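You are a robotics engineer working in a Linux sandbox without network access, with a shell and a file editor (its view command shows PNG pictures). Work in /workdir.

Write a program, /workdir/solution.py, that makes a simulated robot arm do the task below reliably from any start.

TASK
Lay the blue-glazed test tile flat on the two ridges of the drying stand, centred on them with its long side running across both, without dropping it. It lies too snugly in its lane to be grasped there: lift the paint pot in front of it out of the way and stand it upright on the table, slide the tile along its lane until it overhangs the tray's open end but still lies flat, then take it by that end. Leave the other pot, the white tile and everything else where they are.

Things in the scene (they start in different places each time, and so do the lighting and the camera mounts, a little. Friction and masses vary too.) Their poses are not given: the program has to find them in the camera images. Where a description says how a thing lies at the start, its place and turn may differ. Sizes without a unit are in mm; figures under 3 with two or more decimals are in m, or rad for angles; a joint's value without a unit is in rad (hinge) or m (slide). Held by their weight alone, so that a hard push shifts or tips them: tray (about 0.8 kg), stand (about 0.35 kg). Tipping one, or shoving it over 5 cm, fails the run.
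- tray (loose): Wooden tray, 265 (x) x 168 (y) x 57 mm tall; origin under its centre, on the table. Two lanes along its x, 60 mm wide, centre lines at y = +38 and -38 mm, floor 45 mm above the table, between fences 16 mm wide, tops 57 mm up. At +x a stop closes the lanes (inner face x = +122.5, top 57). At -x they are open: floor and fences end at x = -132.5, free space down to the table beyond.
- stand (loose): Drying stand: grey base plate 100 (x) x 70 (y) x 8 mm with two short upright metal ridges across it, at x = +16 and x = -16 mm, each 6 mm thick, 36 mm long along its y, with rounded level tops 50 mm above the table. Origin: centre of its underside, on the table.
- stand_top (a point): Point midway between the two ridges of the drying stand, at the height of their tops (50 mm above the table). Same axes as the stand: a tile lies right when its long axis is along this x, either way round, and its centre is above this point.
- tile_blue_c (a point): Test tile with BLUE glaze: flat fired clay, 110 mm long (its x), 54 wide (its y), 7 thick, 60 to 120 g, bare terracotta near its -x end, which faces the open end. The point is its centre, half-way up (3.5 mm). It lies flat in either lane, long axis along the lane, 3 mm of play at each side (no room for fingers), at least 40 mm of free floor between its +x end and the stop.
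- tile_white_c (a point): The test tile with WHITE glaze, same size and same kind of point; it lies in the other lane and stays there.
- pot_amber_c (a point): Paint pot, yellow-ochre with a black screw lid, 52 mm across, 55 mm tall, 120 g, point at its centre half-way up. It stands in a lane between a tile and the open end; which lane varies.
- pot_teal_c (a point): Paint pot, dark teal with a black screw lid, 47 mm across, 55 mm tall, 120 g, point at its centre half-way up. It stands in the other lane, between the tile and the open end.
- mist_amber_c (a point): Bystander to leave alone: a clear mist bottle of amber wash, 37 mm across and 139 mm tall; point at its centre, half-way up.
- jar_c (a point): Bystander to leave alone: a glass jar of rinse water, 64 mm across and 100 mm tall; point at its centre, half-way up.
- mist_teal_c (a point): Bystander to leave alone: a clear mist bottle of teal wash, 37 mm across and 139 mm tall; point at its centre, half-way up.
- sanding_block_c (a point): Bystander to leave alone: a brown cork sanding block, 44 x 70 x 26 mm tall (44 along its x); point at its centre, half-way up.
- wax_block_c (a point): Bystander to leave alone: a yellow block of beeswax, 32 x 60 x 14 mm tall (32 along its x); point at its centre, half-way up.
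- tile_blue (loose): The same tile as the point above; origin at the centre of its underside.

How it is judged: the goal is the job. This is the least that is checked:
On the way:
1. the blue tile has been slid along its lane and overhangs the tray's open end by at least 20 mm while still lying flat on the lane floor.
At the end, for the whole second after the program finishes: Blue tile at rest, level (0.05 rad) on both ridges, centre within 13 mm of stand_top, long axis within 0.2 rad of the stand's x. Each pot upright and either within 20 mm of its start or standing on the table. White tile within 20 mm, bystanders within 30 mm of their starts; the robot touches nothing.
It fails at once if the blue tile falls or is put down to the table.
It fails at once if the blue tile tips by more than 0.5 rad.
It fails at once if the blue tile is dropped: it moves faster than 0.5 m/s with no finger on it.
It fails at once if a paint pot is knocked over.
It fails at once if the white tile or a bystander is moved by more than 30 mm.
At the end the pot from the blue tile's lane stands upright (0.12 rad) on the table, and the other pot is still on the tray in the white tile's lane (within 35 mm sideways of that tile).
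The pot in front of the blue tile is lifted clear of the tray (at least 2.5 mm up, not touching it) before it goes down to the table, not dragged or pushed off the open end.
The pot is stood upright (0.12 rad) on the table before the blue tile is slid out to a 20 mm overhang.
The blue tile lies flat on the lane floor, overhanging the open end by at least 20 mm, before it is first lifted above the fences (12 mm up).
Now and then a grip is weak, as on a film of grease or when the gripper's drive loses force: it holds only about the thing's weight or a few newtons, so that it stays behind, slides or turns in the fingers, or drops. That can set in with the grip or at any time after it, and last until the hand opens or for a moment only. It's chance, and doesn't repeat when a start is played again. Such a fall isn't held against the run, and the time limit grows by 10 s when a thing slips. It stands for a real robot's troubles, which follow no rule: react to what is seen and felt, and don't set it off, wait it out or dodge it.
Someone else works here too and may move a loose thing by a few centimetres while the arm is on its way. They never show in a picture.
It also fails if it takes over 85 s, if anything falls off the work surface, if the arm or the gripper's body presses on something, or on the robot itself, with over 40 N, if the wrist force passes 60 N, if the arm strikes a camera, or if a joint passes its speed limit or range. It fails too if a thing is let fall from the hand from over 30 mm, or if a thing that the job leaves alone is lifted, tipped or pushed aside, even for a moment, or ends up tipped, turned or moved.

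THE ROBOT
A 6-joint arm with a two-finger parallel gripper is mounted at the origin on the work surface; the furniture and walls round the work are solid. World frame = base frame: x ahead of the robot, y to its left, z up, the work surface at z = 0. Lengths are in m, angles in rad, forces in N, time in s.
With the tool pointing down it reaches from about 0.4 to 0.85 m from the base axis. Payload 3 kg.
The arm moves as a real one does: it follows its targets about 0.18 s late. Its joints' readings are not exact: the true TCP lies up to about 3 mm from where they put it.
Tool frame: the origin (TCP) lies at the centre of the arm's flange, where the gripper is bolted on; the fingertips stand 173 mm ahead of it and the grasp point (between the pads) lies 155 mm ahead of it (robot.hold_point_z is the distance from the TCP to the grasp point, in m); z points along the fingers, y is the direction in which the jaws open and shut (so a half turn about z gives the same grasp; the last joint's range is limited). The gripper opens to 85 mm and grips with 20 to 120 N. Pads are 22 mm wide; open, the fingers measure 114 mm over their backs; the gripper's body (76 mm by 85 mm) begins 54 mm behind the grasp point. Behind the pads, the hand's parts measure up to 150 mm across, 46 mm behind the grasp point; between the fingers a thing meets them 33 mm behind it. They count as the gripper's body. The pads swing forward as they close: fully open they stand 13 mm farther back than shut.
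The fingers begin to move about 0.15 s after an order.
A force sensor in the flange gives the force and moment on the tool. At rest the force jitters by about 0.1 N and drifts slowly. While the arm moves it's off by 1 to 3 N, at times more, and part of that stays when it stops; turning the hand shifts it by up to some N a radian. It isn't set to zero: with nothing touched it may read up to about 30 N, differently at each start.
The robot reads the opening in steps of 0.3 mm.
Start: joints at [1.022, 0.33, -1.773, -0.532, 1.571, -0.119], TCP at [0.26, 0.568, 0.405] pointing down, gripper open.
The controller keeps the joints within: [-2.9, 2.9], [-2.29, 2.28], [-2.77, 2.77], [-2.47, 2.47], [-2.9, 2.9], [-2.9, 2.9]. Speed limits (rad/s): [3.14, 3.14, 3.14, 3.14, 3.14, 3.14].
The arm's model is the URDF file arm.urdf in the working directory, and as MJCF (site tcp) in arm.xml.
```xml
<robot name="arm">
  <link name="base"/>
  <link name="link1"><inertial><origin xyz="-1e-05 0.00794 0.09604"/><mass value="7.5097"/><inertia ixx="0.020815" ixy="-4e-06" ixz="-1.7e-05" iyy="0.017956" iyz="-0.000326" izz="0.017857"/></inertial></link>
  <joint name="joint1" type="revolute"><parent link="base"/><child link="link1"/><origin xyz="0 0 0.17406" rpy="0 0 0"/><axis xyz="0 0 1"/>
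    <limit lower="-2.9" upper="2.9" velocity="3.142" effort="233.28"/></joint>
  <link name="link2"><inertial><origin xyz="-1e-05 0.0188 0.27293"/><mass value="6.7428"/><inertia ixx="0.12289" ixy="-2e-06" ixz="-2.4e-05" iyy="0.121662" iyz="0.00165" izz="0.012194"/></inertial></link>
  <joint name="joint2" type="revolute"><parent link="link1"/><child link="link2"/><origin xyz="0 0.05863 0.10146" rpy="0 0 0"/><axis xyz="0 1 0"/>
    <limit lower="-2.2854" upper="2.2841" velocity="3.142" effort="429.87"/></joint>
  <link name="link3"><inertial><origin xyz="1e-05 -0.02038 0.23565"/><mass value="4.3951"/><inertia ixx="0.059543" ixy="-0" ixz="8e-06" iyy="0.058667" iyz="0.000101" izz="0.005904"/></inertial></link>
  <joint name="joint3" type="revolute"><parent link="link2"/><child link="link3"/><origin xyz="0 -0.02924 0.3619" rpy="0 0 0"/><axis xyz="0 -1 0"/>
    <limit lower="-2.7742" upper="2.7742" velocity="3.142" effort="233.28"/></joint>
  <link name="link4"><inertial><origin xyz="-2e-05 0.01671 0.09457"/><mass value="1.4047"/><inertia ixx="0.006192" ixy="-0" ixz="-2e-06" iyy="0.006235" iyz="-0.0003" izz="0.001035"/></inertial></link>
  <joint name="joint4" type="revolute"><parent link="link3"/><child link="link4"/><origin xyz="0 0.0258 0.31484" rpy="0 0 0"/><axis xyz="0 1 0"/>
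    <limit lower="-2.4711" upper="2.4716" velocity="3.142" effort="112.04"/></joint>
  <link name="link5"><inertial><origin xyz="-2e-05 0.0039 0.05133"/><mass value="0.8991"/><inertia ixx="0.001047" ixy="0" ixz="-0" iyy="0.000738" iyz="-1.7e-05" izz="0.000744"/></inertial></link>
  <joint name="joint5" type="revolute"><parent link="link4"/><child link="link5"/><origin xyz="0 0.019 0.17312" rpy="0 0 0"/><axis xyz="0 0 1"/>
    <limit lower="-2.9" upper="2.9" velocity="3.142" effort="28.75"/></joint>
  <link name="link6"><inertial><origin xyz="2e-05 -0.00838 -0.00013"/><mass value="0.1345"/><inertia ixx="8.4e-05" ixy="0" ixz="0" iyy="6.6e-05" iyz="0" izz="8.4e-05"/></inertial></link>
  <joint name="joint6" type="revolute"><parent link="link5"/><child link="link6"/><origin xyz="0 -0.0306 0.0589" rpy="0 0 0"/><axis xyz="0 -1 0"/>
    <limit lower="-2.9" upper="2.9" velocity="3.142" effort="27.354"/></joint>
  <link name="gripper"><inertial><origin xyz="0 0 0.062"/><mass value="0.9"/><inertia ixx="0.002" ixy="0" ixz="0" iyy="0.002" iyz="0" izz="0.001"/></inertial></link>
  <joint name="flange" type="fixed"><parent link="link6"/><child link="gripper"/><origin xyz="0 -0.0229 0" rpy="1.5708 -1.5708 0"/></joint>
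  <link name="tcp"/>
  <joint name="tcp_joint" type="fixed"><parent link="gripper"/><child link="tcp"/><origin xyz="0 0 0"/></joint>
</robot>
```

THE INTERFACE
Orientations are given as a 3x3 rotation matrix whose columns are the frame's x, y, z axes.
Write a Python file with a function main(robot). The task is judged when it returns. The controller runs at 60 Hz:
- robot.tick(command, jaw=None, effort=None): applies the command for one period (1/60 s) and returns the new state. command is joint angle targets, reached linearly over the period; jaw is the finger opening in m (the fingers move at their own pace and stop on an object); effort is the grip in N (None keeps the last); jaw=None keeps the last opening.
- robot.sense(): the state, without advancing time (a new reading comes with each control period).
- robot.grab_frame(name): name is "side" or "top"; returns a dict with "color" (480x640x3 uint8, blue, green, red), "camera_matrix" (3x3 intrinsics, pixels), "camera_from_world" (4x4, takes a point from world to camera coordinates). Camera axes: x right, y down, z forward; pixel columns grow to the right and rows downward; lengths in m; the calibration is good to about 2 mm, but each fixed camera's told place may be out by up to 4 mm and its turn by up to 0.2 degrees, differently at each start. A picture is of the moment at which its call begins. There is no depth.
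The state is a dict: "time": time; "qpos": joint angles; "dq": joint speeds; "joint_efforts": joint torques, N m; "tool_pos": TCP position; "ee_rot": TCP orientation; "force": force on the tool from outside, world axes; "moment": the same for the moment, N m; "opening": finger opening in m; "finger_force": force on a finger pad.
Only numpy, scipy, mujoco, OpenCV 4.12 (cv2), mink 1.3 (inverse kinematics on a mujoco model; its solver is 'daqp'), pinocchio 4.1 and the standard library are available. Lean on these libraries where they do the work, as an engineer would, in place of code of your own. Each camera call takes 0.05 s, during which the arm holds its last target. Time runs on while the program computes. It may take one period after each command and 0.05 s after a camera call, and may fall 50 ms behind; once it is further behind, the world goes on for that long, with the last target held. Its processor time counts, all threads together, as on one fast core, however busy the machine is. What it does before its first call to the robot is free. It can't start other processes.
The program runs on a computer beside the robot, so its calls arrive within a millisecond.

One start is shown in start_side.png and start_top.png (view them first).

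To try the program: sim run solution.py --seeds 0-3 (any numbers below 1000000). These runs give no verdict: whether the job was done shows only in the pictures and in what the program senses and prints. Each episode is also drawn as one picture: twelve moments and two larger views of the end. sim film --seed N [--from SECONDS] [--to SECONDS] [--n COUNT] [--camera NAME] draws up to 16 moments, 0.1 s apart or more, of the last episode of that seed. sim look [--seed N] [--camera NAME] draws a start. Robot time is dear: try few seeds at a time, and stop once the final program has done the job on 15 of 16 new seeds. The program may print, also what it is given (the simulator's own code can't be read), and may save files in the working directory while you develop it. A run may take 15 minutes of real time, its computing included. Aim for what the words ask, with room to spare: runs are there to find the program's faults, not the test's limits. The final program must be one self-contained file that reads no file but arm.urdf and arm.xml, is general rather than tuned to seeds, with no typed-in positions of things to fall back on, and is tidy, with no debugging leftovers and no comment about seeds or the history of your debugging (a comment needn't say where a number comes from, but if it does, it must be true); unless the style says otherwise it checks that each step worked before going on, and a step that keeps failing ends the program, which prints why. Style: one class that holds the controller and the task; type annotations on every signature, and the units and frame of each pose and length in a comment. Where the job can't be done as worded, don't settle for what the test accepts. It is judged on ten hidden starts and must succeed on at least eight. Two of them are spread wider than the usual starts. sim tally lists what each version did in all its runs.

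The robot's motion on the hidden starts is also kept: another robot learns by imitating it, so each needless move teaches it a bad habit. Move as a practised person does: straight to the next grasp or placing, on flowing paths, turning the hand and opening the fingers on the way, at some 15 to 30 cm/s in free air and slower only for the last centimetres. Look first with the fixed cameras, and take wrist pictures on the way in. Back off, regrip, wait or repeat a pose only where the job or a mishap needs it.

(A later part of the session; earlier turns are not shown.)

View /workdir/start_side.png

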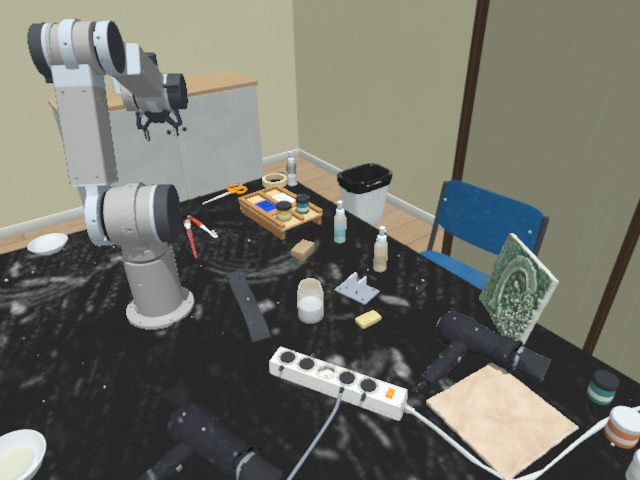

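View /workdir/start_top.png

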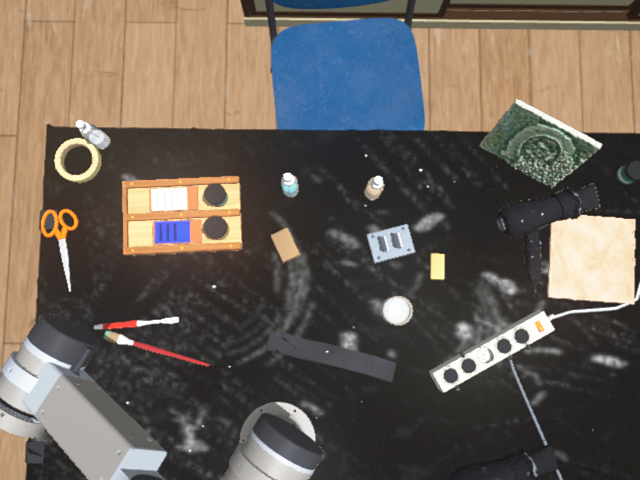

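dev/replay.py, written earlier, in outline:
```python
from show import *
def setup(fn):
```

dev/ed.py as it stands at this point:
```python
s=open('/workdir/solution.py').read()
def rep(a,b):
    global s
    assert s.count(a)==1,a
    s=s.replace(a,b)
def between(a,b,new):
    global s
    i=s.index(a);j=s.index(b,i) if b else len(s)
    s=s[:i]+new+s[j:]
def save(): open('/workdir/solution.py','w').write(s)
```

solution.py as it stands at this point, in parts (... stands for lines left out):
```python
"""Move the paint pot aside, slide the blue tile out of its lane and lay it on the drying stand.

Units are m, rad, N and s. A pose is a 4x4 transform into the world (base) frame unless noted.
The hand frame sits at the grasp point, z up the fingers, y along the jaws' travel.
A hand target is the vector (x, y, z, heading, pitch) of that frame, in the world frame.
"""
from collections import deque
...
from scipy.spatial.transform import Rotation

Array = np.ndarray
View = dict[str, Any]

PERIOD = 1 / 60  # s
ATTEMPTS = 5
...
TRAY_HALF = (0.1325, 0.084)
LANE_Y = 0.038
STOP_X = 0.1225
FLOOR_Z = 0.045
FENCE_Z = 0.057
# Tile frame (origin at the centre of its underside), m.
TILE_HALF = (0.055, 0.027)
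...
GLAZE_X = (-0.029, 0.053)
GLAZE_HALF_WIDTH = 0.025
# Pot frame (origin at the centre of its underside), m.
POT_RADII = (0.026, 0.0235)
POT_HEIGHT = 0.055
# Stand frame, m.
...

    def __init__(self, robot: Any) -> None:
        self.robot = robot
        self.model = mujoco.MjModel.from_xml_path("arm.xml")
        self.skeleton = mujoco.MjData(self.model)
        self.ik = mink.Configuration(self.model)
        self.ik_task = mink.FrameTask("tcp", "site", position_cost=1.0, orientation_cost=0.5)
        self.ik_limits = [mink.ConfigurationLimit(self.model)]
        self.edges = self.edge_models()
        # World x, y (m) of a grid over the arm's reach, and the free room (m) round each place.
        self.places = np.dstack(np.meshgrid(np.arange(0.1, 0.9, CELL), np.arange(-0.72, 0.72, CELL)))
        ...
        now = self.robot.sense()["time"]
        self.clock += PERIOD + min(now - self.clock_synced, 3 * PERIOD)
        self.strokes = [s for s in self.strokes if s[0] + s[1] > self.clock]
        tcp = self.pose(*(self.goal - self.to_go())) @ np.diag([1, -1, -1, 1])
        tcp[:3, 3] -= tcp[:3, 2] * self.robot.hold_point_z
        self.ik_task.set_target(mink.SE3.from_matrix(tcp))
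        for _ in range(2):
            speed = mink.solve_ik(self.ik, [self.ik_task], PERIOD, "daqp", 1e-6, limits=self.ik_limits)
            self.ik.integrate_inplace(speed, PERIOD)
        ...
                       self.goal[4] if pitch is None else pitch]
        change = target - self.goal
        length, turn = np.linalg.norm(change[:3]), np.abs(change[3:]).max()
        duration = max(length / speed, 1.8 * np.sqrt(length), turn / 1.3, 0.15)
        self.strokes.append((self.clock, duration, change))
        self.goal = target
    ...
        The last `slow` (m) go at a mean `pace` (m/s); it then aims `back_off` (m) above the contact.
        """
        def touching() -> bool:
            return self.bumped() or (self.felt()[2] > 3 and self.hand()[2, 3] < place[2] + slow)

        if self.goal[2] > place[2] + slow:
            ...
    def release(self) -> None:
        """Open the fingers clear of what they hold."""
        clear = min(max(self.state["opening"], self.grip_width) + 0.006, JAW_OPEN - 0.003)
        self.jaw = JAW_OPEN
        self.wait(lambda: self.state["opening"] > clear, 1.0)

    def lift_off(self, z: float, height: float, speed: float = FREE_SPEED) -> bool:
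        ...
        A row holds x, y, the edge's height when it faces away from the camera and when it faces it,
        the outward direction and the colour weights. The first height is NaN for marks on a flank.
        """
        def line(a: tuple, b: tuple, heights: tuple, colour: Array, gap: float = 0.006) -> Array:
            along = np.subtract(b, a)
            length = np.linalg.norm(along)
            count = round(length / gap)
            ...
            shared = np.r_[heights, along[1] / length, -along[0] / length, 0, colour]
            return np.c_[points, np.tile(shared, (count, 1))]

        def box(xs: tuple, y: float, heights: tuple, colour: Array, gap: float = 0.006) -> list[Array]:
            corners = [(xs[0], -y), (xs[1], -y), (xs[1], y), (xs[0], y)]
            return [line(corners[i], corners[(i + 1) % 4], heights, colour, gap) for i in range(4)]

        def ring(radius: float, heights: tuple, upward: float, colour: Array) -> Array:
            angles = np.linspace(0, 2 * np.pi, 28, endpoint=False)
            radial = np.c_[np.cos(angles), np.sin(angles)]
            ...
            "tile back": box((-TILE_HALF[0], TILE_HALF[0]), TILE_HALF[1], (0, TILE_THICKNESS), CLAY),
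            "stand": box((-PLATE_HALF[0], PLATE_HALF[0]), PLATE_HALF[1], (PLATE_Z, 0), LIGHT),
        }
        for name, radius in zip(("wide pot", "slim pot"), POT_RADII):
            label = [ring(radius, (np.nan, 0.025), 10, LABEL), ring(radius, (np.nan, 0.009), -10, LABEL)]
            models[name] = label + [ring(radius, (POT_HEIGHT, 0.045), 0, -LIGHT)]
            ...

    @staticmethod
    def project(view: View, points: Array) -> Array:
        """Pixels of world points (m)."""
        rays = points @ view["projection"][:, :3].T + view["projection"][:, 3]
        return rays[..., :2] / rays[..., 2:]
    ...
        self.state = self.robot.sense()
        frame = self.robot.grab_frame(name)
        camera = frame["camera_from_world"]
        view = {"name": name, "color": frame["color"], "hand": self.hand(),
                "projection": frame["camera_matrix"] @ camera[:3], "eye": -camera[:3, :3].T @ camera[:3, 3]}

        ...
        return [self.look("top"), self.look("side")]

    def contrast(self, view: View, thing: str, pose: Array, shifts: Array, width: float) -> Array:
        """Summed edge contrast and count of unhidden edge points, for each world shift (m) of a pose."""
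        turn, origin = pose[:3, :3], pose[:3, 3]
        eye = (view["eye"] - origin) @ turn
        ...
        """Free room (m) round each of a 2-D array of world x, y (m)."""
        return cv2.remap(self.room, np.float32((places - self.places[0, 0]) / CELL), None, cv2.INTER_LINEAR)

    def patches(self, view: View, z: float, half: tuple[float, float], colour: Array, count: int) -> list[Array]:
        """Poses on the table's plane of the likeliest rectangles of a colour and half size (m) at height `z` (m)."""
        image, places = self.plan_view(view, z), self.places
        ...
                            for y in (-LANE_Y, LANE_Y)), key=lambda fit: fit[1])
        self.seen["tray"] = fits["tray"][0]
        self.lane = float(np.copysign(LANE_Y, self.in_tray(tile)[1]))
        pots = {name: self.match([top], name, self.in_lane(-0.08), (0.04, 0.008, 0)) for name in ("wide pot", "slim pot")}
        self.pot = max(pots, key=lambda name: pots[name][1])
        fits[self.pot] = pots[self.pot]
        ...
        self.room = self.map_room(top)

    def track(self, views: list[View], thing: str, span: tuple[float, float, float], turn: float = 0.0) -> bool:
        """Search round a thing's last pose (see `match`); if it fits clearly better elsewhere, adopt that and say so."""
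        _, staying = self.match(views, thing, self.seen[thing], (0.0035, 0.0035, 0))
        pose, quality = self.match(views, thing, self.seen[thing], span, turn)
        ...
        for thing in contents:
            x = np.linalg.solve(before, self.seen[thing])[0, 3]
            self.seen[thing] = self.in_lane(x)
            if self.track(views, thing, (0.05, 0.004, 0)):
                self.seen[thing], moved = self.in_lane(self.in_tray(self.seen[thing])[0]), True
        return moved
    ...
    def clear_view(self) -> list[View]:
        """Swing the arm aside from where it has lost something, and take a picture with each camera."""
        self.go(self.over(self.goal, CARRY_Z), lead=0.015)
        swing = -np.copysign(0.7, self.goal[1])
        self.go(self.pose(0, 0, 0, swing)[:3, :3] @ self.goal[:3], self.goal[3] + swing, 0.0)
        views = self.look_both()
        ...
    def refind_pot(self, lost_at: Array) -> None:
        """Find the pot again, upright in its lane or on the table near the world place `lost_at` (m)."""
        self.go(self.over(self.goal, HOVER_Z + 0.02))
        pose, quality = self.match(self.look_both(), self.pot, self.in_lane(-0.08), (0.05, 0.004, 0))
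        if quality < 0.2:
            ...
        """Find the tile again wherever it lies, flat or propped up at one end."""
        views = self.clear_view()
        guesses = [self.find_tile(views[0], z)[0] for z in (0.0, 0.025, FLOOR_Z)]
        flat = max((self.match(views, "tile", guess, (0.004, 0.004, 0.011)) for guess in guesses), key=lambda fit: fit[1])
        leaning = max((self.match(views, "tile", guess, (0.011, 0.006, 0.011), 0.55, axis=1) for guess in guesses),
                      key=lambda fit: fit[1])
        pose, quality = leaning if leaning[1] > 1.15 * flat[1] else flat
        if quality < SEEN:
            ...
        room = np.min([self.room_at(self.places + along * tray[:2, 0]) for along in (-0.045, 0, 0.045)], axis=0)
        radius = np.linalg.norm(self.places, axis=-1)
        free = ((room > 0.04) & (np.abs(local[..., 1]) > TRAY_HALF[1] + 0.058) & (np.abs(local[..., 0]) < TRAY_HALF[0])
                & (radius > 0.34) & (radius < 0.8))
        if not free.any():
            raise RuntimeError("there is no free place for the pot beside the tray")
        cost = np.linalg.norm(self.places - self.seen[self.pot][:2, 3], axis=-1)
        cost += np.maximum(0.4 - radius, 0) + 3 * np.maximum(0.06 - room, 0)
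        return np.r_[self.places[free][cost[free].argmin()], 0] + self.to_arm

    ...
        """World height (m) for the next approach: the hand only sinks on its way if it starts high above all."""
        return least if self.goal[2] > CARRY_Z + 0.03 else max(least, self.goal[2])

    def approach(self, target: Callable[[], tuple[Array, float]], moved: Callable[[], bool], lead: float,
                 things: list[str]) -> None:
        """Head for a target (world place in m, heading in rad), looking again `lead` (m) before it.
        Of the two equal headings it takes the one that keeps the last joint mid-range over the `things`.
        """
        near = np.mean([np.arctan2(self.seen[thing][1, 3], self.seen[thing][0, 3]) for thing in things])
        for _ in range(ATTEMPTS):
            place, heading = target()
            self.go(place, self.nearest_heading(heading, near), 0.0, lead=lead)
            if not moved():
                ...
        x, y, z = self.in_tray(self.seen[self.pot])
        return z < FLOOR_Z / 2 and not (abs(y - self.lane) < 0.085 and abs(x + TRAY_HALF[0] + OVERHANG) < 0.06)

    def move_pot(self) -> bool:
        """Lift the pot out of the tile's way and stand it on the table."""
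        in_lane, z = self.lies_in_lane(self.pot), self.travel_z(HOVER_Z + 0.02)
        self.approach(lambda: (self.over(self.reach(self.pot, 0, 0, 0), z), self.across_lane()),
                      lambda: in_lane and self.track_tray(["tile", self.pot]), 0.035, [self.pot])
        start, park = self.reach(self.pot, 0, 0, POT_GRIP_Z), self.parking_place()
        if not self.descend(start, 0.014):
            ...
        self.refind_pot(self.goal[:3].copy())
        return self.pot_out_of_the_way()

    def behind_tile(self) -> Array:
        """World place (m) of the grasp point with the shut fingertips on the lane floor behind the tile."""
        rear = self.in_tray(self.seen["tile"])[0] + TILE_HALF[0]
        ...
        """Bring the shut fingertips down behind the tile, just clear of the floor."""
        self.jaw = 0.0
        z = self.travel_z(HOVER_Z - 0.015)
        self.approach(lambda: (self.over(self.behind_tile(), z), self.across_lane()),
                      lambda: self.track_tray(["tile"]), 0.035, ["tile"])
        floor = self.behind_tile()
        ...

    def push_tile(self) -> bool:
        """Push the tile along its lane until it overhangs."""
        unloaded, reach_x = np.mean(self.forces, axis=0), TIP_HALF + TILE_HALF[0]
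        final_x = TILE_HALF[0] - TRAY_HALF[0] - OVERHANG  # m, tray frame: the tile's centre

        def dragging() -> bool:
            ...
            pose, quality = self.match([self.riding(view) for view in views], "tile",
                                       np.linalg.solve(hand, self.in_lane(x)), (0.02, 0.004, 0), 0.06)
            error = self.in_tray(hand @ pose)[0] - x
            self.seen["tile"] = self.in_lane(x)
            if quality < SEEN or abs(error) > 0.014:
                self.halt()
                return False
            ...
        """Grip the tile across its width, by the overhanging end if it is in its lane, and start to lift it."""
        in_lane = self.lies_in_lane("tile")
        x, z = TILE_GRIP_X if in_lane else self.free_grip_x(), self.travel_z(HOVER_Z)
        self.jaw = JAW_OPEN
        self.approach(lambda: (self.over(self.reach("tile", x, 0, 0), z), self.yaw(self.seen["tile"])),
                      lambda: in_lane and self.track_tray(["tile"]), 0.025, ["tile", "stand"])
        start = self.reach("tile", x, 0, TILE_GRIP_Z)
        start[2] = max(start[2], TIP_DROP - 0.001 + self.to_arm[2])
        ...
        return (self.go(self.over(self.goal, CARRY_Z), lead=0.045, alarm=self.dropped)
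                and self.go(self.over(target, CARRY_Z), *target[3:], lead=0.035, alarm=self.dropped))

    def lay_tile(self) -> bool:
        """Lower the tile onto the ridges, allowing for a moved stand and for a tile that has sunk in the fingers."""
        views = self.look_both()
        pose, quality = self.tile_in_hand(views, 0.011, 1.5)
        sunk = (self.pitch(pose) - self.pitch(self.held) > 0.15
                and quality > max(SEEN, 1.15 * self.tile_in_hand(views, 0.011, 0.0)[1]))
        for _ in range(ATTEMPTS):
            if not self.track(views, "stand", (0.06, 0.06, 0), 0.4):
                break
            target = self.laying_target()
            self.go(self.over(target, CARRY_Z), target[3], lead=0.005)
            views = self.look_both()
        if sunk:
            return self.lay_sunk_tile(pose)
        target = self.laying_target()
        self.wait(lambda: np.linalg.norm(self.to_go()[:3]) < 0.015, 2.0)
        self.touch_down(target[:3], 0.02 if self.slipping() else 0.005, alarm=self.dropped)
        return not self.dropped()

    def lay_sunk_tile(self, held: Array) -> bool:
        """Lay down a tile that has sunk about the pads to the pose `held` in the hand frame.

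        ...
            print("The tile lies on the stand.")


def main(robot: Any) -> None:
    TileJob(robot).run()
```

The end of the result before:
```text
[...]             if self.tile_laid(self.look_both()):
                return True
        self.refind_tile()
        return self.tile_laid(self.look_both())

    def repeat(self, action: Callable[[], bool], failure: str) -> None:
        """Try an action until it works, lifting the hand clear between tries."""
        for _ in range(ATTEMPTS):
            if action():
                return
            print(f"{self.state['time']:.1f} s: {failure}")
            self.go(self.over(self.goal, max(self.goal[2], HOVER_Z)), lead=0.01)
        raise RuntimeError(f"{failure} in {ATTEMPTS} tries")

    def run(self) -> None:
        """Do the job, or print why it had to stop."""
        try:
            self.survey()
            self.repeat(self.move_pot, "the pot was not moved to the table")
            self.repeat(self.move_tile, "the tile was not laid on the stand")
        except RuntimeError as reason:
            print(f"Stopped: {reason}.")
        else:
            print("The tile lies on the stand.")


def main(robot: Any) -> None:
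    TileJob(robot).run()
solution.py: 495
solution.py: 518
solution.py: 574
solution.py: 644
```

```bash
cd /workdir; dev/s "
from replay import *
np.set_printoptions(precision=2)
ims=[];tops=[]
for fn in (50528,91319,18341,9621,94815,92256,39897,46193,62236,27524,5857,89979):
  d,j,view=setup(fn);L=d['L'];F=np.array([s['force'] for s in L]);t=np.array([s['time'] for s in L]);z=np.array([s['tool_pos'][2]-.1547 for s in L])
  f=np.array([F[k-1:k+1,2].mean()-F[k-17:k-13,2].mean() if k>17 else 0 for k in range(len(L))])
  dn=np.gradient(z)<-.0006
  dq=np.abs([s['dq'] for s in L]);k,jj=np.unravel_index(dq.argmax(),dq.shape)
  q=np.array([s['qpos'] for s in L])
  print(fn,'felt',f[dn].max().round(1),'dq',dq.max().round(2),'j',jj+1,'t',t[k].round(1),'qmax',abs(q).max(0))
  a,b=d['F'][1][2]['color'],d['F'][-1][2]['color']
  ims.append(cv2.resize(cv2.absdiff(a,b)[150:400,160:480]*1,None,fx=1.25,fy=1.25))
  if len(tops)<4:
    v=view(len(d['F'])-2);v0=view(0);P=j.seen['stand'];c=P[:2,3]
    im=rect(d['F'][-2][2],.057,c[0]-.08,c[0]+.08,c[1]-.08,c[1]+.08,.0004);E=np.array([[.055,.027],[-.055,.027],[-.055,-.027],[.055,-.027]])@P[:2,:2].T
    cv2.polylines(im,[np.int32(200-E[:,::-1]/.0004)],1,(0,255,0));tops.append(im)
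cv2.imwrite('pics/z.png',np.vstack([np.hstack(ims[i:i+4]) for i in (0,4,8)]+[np.hstack(tops)]))
"
```

View /workdir/pics/z.png

```text
50528 felt 2.6 dq 2.16 j 6 t 10.3 qmax [1.02 0.84 2.13 1.24 1.57 2.51]
91319 felt 3.2 dq 1.71 j 6 t 10.1 qmax [1.02 0.79 2.53 1.54 1.57 1.45]
18341 felt 2.9 dq 1.7 j 6 t 10.0 qmax [1.02 0.77 2.35 1.41 1.57 1.69]
9621 felt 4.1 dq 1.73 j 6 t 10.6 qmax [1.02 0.8  2.33 1.29 1.57 1.1 ]
94815 felt 2.8 dq 1.68 j 6 t 10.2 qmax [1.02 0.71 2.72 1.87 1.57 1.58]
92256 felt 2.7 dq 1.72 j 6 t 9.9 qmax [1.02 0.75 2.43 1.52 1.57 1.62]
39897 felt 2.0 dq 1.63 j 6 t 11.1 qmax [1.02 0.73 2.67 1.72 1.57 1.31]
46193 felt 3.3 dq 1.74 j 6 t 11.3 qmax [1.02 0.73 2.65 1.76 1.57 1.27]
62236 felt 2.6 dq 2.2 j 6 t 10.5 qmax [1.02 0.67 2.73 1.8  1.57 2.1 ]
27524 felt 3.7 dq 1.75 j 6 t 11.0 qmax [1.02 0.78 2.52 1.6  1.57 1.36]
5857 felt 2.6 dq 1.72 j 6 t 13.1 qmax [1.02 0.87 2.19 1.23 1.57 1.34]
89979 felt 2.7 dq 2.23 j 6 t 11.0 qmax [1.02 0.71 2.76 1.85 1.57 2.47]
Traceback (most recent call last):
  File "<string>", line 22, in <module>
    cv2.imwrite('pics/z.png',np.vstack([np.hstack(ims[i:i+4]) for i in (0,4,8)]+[np.hstack(tops)]))
                                                                                 ~~~~~~~~~^^^^^^
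ValueError: all the input array dimensions except for the concatenation axis must match exactly, but along dimension 0, the array at index 0 has size 399 and the array at index 1 has size 400
```

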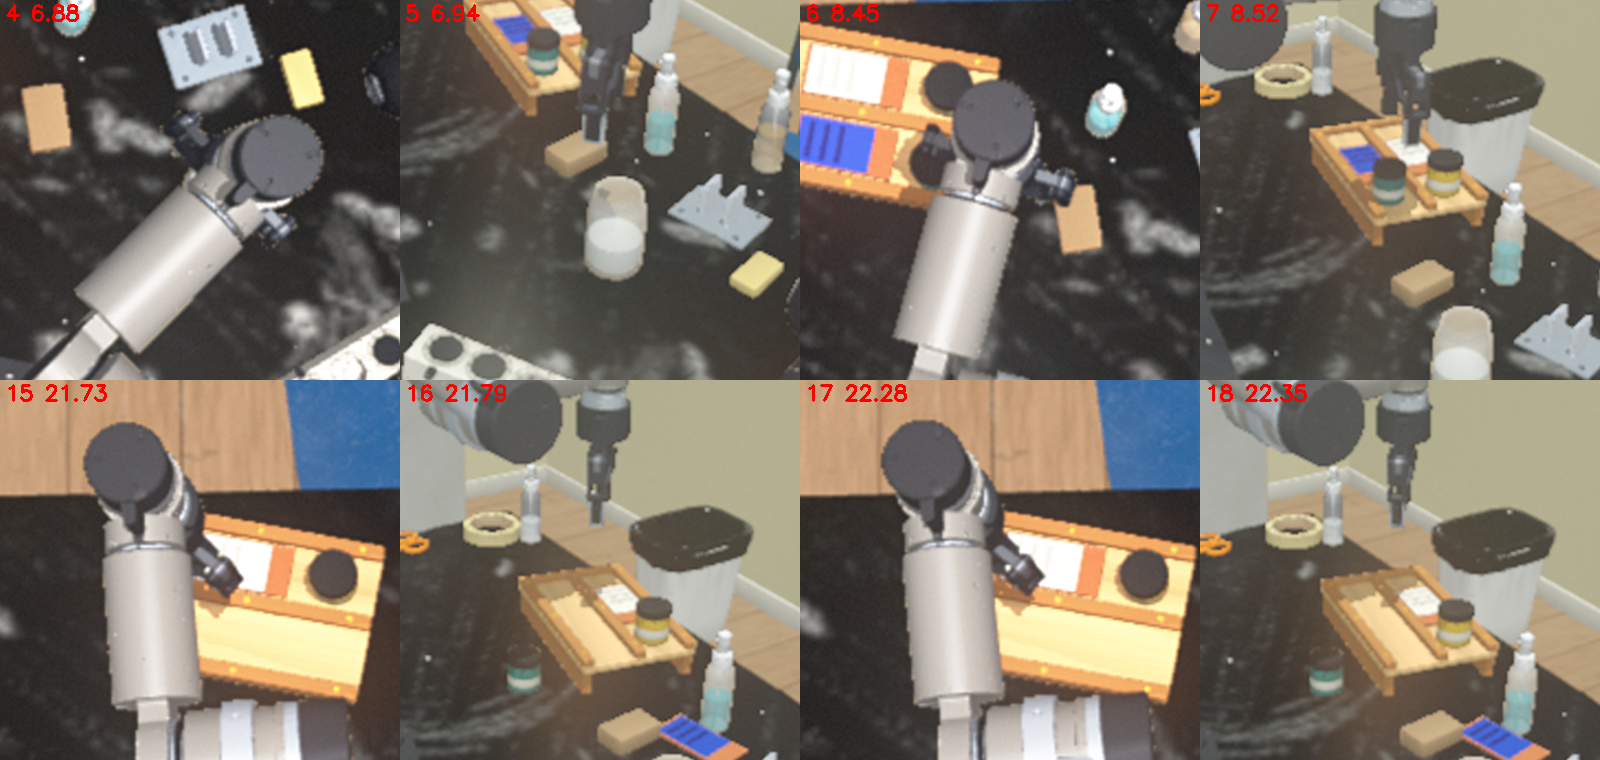

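```bash
cd /workdir; cp solution.py dev/v3.py; dev/s "
from replay import *
ims=[];tops=[]
for fn in (50528,91319,18341,9621,94815,92256,39897,46193,62236,27524,5857,89979):
  d,j,view=setup(fn)
  a,b=d['F'][1][2]['color'],d['F'][-1][2]['color']
  ims.append(cv2.resize(cv2.absdiff(a,b)[150:400,160:480],(400,312)))
  if len(tops)<4:
    P=j.seen['stand'];c=P[:2,3]
    im=cv2.resize(rect(d['F'][-2][2],.057,c[0]-.08,c[0]+.08,c[1]-.08,c[1]+.08,.0004),(400,400));E=np.array([[.055,.027],[-.055,.027],[-.055,-.027],[.055,-.027]])@P[:2,:2].T
    cv2.polylines(im,[np.int32(200-E[:,::-1]/.0004)],1,(0,255,0));tops.append(im)
cv2.imwrite('pics/z.png',np.vstack([np.hstack(ims[i:i+4]) for i in (0,4,8)]+[np.hstack(tops)]))
"
cat > dev/edit9.py <<'E'
from ed import *
rep('''        self.skeleton = mujoco.MjData(self.model)
''','''        self.skeleton = mujoco.MjData(self.model)
''')
between('        self.model = mujoco.MjModel','        self.edges = self.edge_models()','''        spec = mujoco.MjSpec.from_file("arm.xml")
        spec.body("gripper").add_site(name="hand", pos=[0, 0, robot.hold_point_z], quat=[0, 1, 0, 0])
        self.model = spec.compile()
        self.skeleton = mujoco.MjData(self.model)
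        self.ik = mink.Configuration(self.model)
        # Close to the base the elbow runs out of range; the hand then leans a little and keeps its place.
        self.ik_task = mink.FrameTask("hand", "site", position_cost=1.0, orientation_cost=0.03)
        self.ik_limits = [mink.ConfigurationLimit(self.model, min_distance_from_limits=0.02)]
''')
between('        tcp = self.pose(*(self.goal - self.to_go()))','        for _ in range(2):','''        self.ik_task.set_target(mink.SE3.from_matrix(self.pose(*(self.goal - self.to_go()))))
''')
rep('turn / 1.3','turn / 1.2')
rep('self.felt()[2] > 3 and','self.felt()[2] > 4 and')
rep('''"color": frame["color"], "hand"''','''"hand"''')
rep('''        pots = {name: self.match([top], name, self.in_lane(-0.08), (0.04, 0.008, 0)) for name in ("wide pot", "slim pot")}''',
'''        pots = {name: self.match([top], name, self.in_lane(POT_X), (0.04, 0.008, 0)) for name in POT_RADII}''')
import ed;ed.s=ed.s.replace('self.in_lane(-0.08)','self.in_lane(POT_X)')
rep('''FLOOR_Z = 0.045
''','''POT_X = -0.08  # middle of the stretch of lane in front of the tile, which is searched for the pot
FLOOR_Z = 0.045
''')
rep('POT_RADII = (0.026, 0.0235)','POT_RADII = {"wide pot": 0.026, "slim pot": 0.0235}')
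rep('zip(("wide pot", "slim pot"), POT_RADII)','POT_RADII.items()')
rep('"""Search round a thing\'s last pose (see `match`); if it fits clearly better elsewhere, adopt that and say so."""','"""Search round a thing\'s last pose (as in `match`); adopt and report a pose that fits clearly better."""')
rep('self.track(views, thing, (0.05, 0.004, 0))','self.track(views, thing, (0.12 if thing == "tile" else 0.05, 0.004, 0))')
rep('''        flat = max((self.match(views, "tile", guess, (0.004, 0.004, 0.011)) for guess in guesses), key=lambda fit: fit[1])
''','''        flat = max((self.match(views, "tile", guess, (0.004, 0.004, 0.011)) for guess in guesses),
                   key=lambda fit: fit[1])
''')
rep('swing = -np.copysign(0.7, self.goal[1])','swing = 0.7 if np.arctan2(self.goal[1], self.goal[0]) < 0.15 else -0.7')
rep('(radius > 0.34)','(radius > 0.385)')
rep('np.maximum(0.4 - radius, 0)','np.maximum(0.41 - radius, 0)')
between('    def approach(self','        for _ in range(ATTEMPTS):\n            place, heading','''    def bearing(self, thing: str) -> float:
        """Direction of a thing from the base (rad); at this hand heading the last joint is mid-range there."""
        return float(np.arctan2(self.seen[thing][1, 3], self.seen[thing][0, 3]))

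    def approach(self, target: Callable[[], tuple[Array, float]], near: float, moved: Callable[[], bool],
                 lead: float) -> None:
        """Head for a target (world place in m, heading in rad), looking again `lead` (m) before it.

        Of the two headings that give the same grasp, it takes the one closest to `near` (rad).
        """
''')
between('    def move_pot(self','    def behind_tile','''    def carrying_z(self, park: Array) -> float:
        """World height (m) of the hand that takes the pot to a world place (m), over the other pot if need be."""
        crosses = self.in_tray(self.pose(*park))[1] * self.lane < 0
        return FLOOR_Z + POT_GRIP_Z + (POT_HEIGHT + 0.03 if crosses else 0.046)

    def stand_pot(self, park: Array) -> bool:
        """Set the held pot down at a world place (m), or elsewhere if that is blocked; tell whether it stands."""
        for _ in range(ATTEMPTS):
            touched = (self.go(self.over(park, self.goal[2]), lead=0.02, alarm=self.dropped)
                       and self.touch_down(park + [0, 0, POT_GRIP_Z], 0.03 if self.slipping() else 0.006,
                                           alarm=self.dropped))
            if self.dropped() or self.goal[2] < POT_GRIP_Z + POT_HEIGHT / 2:
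                return touched and not self.dropped()
            self.room = np.minimum(self.room, np.float32(np.linalg.norm(self.places - park[:2], axis=-1)))
            park = self.parking_place()
            self.go(self.over(self.goal, self.carrying_z(park)))
        raise RuntimeError("something is in the way wherever the pot is lowered")

    def move_pot(self) -> bool:
        """Lift the pot out of the tile's way and stand it on the table."""
        in_lane, z = self.lies_in_lane(self.pot), self.travel_z(HOVER_Z + 0.02)
        self.approach(lambda: (self.over(self.reach(self.pot, 0, 0, 0), z), self.across_lane()), self.bearing("tray"),
                      lambda: in_lane and self.track_tray(["tile", self.pot]), 0.035)
        start, park = self.reach(self.pot, 0, 0, POT_GRIP_Z), self.parking_place()
        if not self.descend(start, 0.014):
            return False
        z = self.carrying_z(park)
        if self.grip(POT_EFFORT, 2 * POT_RADII[self.pot] - 0.002):
            if not self.lift_off(z, z - start[2] - 0.026):
                self.put_back(start)
                return False
            if self.stand_pot(park):
                self.release()
                self.go(self.over(self.goal, max(self.carrying_z(self.goal[:3]) - 0.035, HOVER_Z - 0.015)), lead=0.03)
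                return True
        self.release()
        self.refind_pot(self.goal[:3].copy())
        return self.pot_out_of_the_way()

''')
rep('''self.across_lane()),
                      lambda: self.track_tray(["tile"]), 0.035, ["tile"])''','''self.across_lane()), self.bearing("tray"),
                      lambda: self.track_tray(["tile"]), 0.035)''')
rep('''            self.seen["tile"] = self.in_lane(x)
            if quality < SEEN or abs(error) > 0.014:''','''            if quality < SEEN or abs(error) > 0.017:''')
rep('''        self.jaw = JAW_OPEN
        self.approach(lambda: (self.over(self.reach("tile", x''','''        turn = self.nearest_heading(self.yaw(self.seen["stand"]) - self.yaw(self.seen["tile"]), 0.0)
        self.jaw = JAW_OPEN
        self.approach(lambda: (self.over(self.reach("tile", x''')
rep('''                      lambda: in_lane and self.track_tray(["tile"]), 0.025, ["tile", "stand"])''','''                      (self.bearing("tile") + self.bearing("stand") - turn) / 2,
                      lambda: in_lane and self.track_tray(["tile"]), 0.025)''')
between('    def lay_tile(self','    def lay_sunk_tile','''    def lay_tile(self) -> bool:
        """Lower the tile onto the ridges, allowing for a moved stand and for a tile that has sunk in the fingers."""
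        for _ in range(ATTEMPTS):
            views = self.look_both()
            if not self.track(views, "stand", (0.06, 0.06, 0), 0.4):
                pose, quality = self.tile_in_hand(views, 0.011, 1.5)
                if (self.pitch(pose) - self.pitch(self.held) > 0.15
                        and quality > max(SEEN, 1.15 * self.tile_in_hand(views, 0.011, 0.0)[1])):
                    return self.lay_sunk_tile(pose)
                target = self.laying_target()
                self.wait(lambda: np.linalg.norm(self.to_go()[:3]) < 0.015, 2.0)
                self.touch_down(target[:3], 0.02 if self.slipping() else 0.005, alarm=self.dropped)
                if self.dropped() or self.goal[2] < target[2] + 0.012:
                    return not self.dropped()
            target = self.laying_target()
            self.go(self.over(target, CARRY_Z), target[3], lead=0.005)
        raise RuntimeError("the tile cannot be brought down onto the ridges")

''')
rep('''        """Pixels of world points (m)."""''','''        """Pixels of points (m) in the view's frame: the world, or the hand for a `riding` view."""''')
rep('''        """Summed edge contrast and count of unhidden edge points, for each world shift (m) of a pose."""''','''        """Summed edge contrast and count of unhidden edge points for each shift (m, view's frame) of a pose.

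        The colours are compared `width` pixels to either side of the edge.
        """''')
rep('''        def line(a: tuple, b: tuple, heights: tuple, colour: Array, gap: float = 0.006) -> Array:
''','''        def line(a: Pair, b: Pair, heights: Pair, colour: Array, gap: float = 0.006) -> Array:
''')
rep('def box(xs: tuple, y: float, heights: tuple,','def box(xs: Pair, y: float, heights: Pair,')
rep('def ring(radius: float, heights: tuple,','def ring(radius: float, heights: Pair,')
rep('half: tuple[float, float], colour','half: Pair, colour')
rep('View = dict[str, Any]\n','Pair = tuple[float, float]\nView = dict[str, Any]  # camera name, image, projection, eye point (m) and the hand\'s pose at that moment\n')
rep('''A pose is a 4x4 transform into the world (base) frame unless noted.
''','''A pose is a 4x4 transform into the world (base) frame unless noted.
A seen pose is one as the top camera places it; the arm reaches it after adding `to_arm`.
''')
rep('''        unloaded, reach_x = np.mean(self.forces, axis=0), TIP_HALF + TILE_HALF[0]
''','''        unloaded = np.mean(self.forces, axis=0)  # N, world axes
        reach_x = TIP_HALF + TILE_HALF[0]  # m along the lane, from the tile's centre back to the hand
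''')
rep('def main(robot: Any) -> None:\n','def main(robot: Any) -> None:\n    """Entry point."""\n')
save()
E
python dev/edit9.py;  awk 'length>120{print FILENAME": "FNR}' solution.py
sed -i "s/v=j.look(n)/v=j.look(n)/" dev/show.py
dev/s "
j=S.TileJob(Mock(load(0)))
for p in ([.45,.1,.12],[.37,.05,.1],[.34,.05,.05],[.32,.05,.11],[.5,0,.1],[.78,0,.05]):
  j.go(np.array(p),0.);j.step();h=j.hand();print(p,(h[:3,3]-p)*1e3,'tilt %.3f'%np.arccos(min(1,h[2,2])),j.ik.q)
"
```

View /workdir/pics/z.png

```text
[0.45, 0.1, 0.12] [-0. -0. -0.] tilt 0.000 [ 0.057  0.301 -2.465 -1.195  1.571  0.057]
[0.37, 0.05, 0.1] [0.005 0.001 0.001] tilt 0.001 [-0.066  0.293 -2.754 -1.475  1.571 -0.066]
[0.34, 0.05, 0.05] [0.505 0.074 0.051] tilt 0.146 [-0.057  0.433 -2.754 -1.472  1.547 -0.055]
[0.32, 0.05, 0.11] [0.358 0.056 0.224] tilt 0.145 [-0.064 -0.031 -2.754 -1.009  1.553 -0.063]
[0.5, 0, 0.1] [ 0. -0. -0.] tilt 0.000 [-0.149  0.437 -2.35  -1.216  1.571 -0.149]
[0.78, 0, 0.05] [0. 0. 0.] tilt 0.000 [-0.095  1.017 -1.274 -0.72   1.571 -0.095]
```

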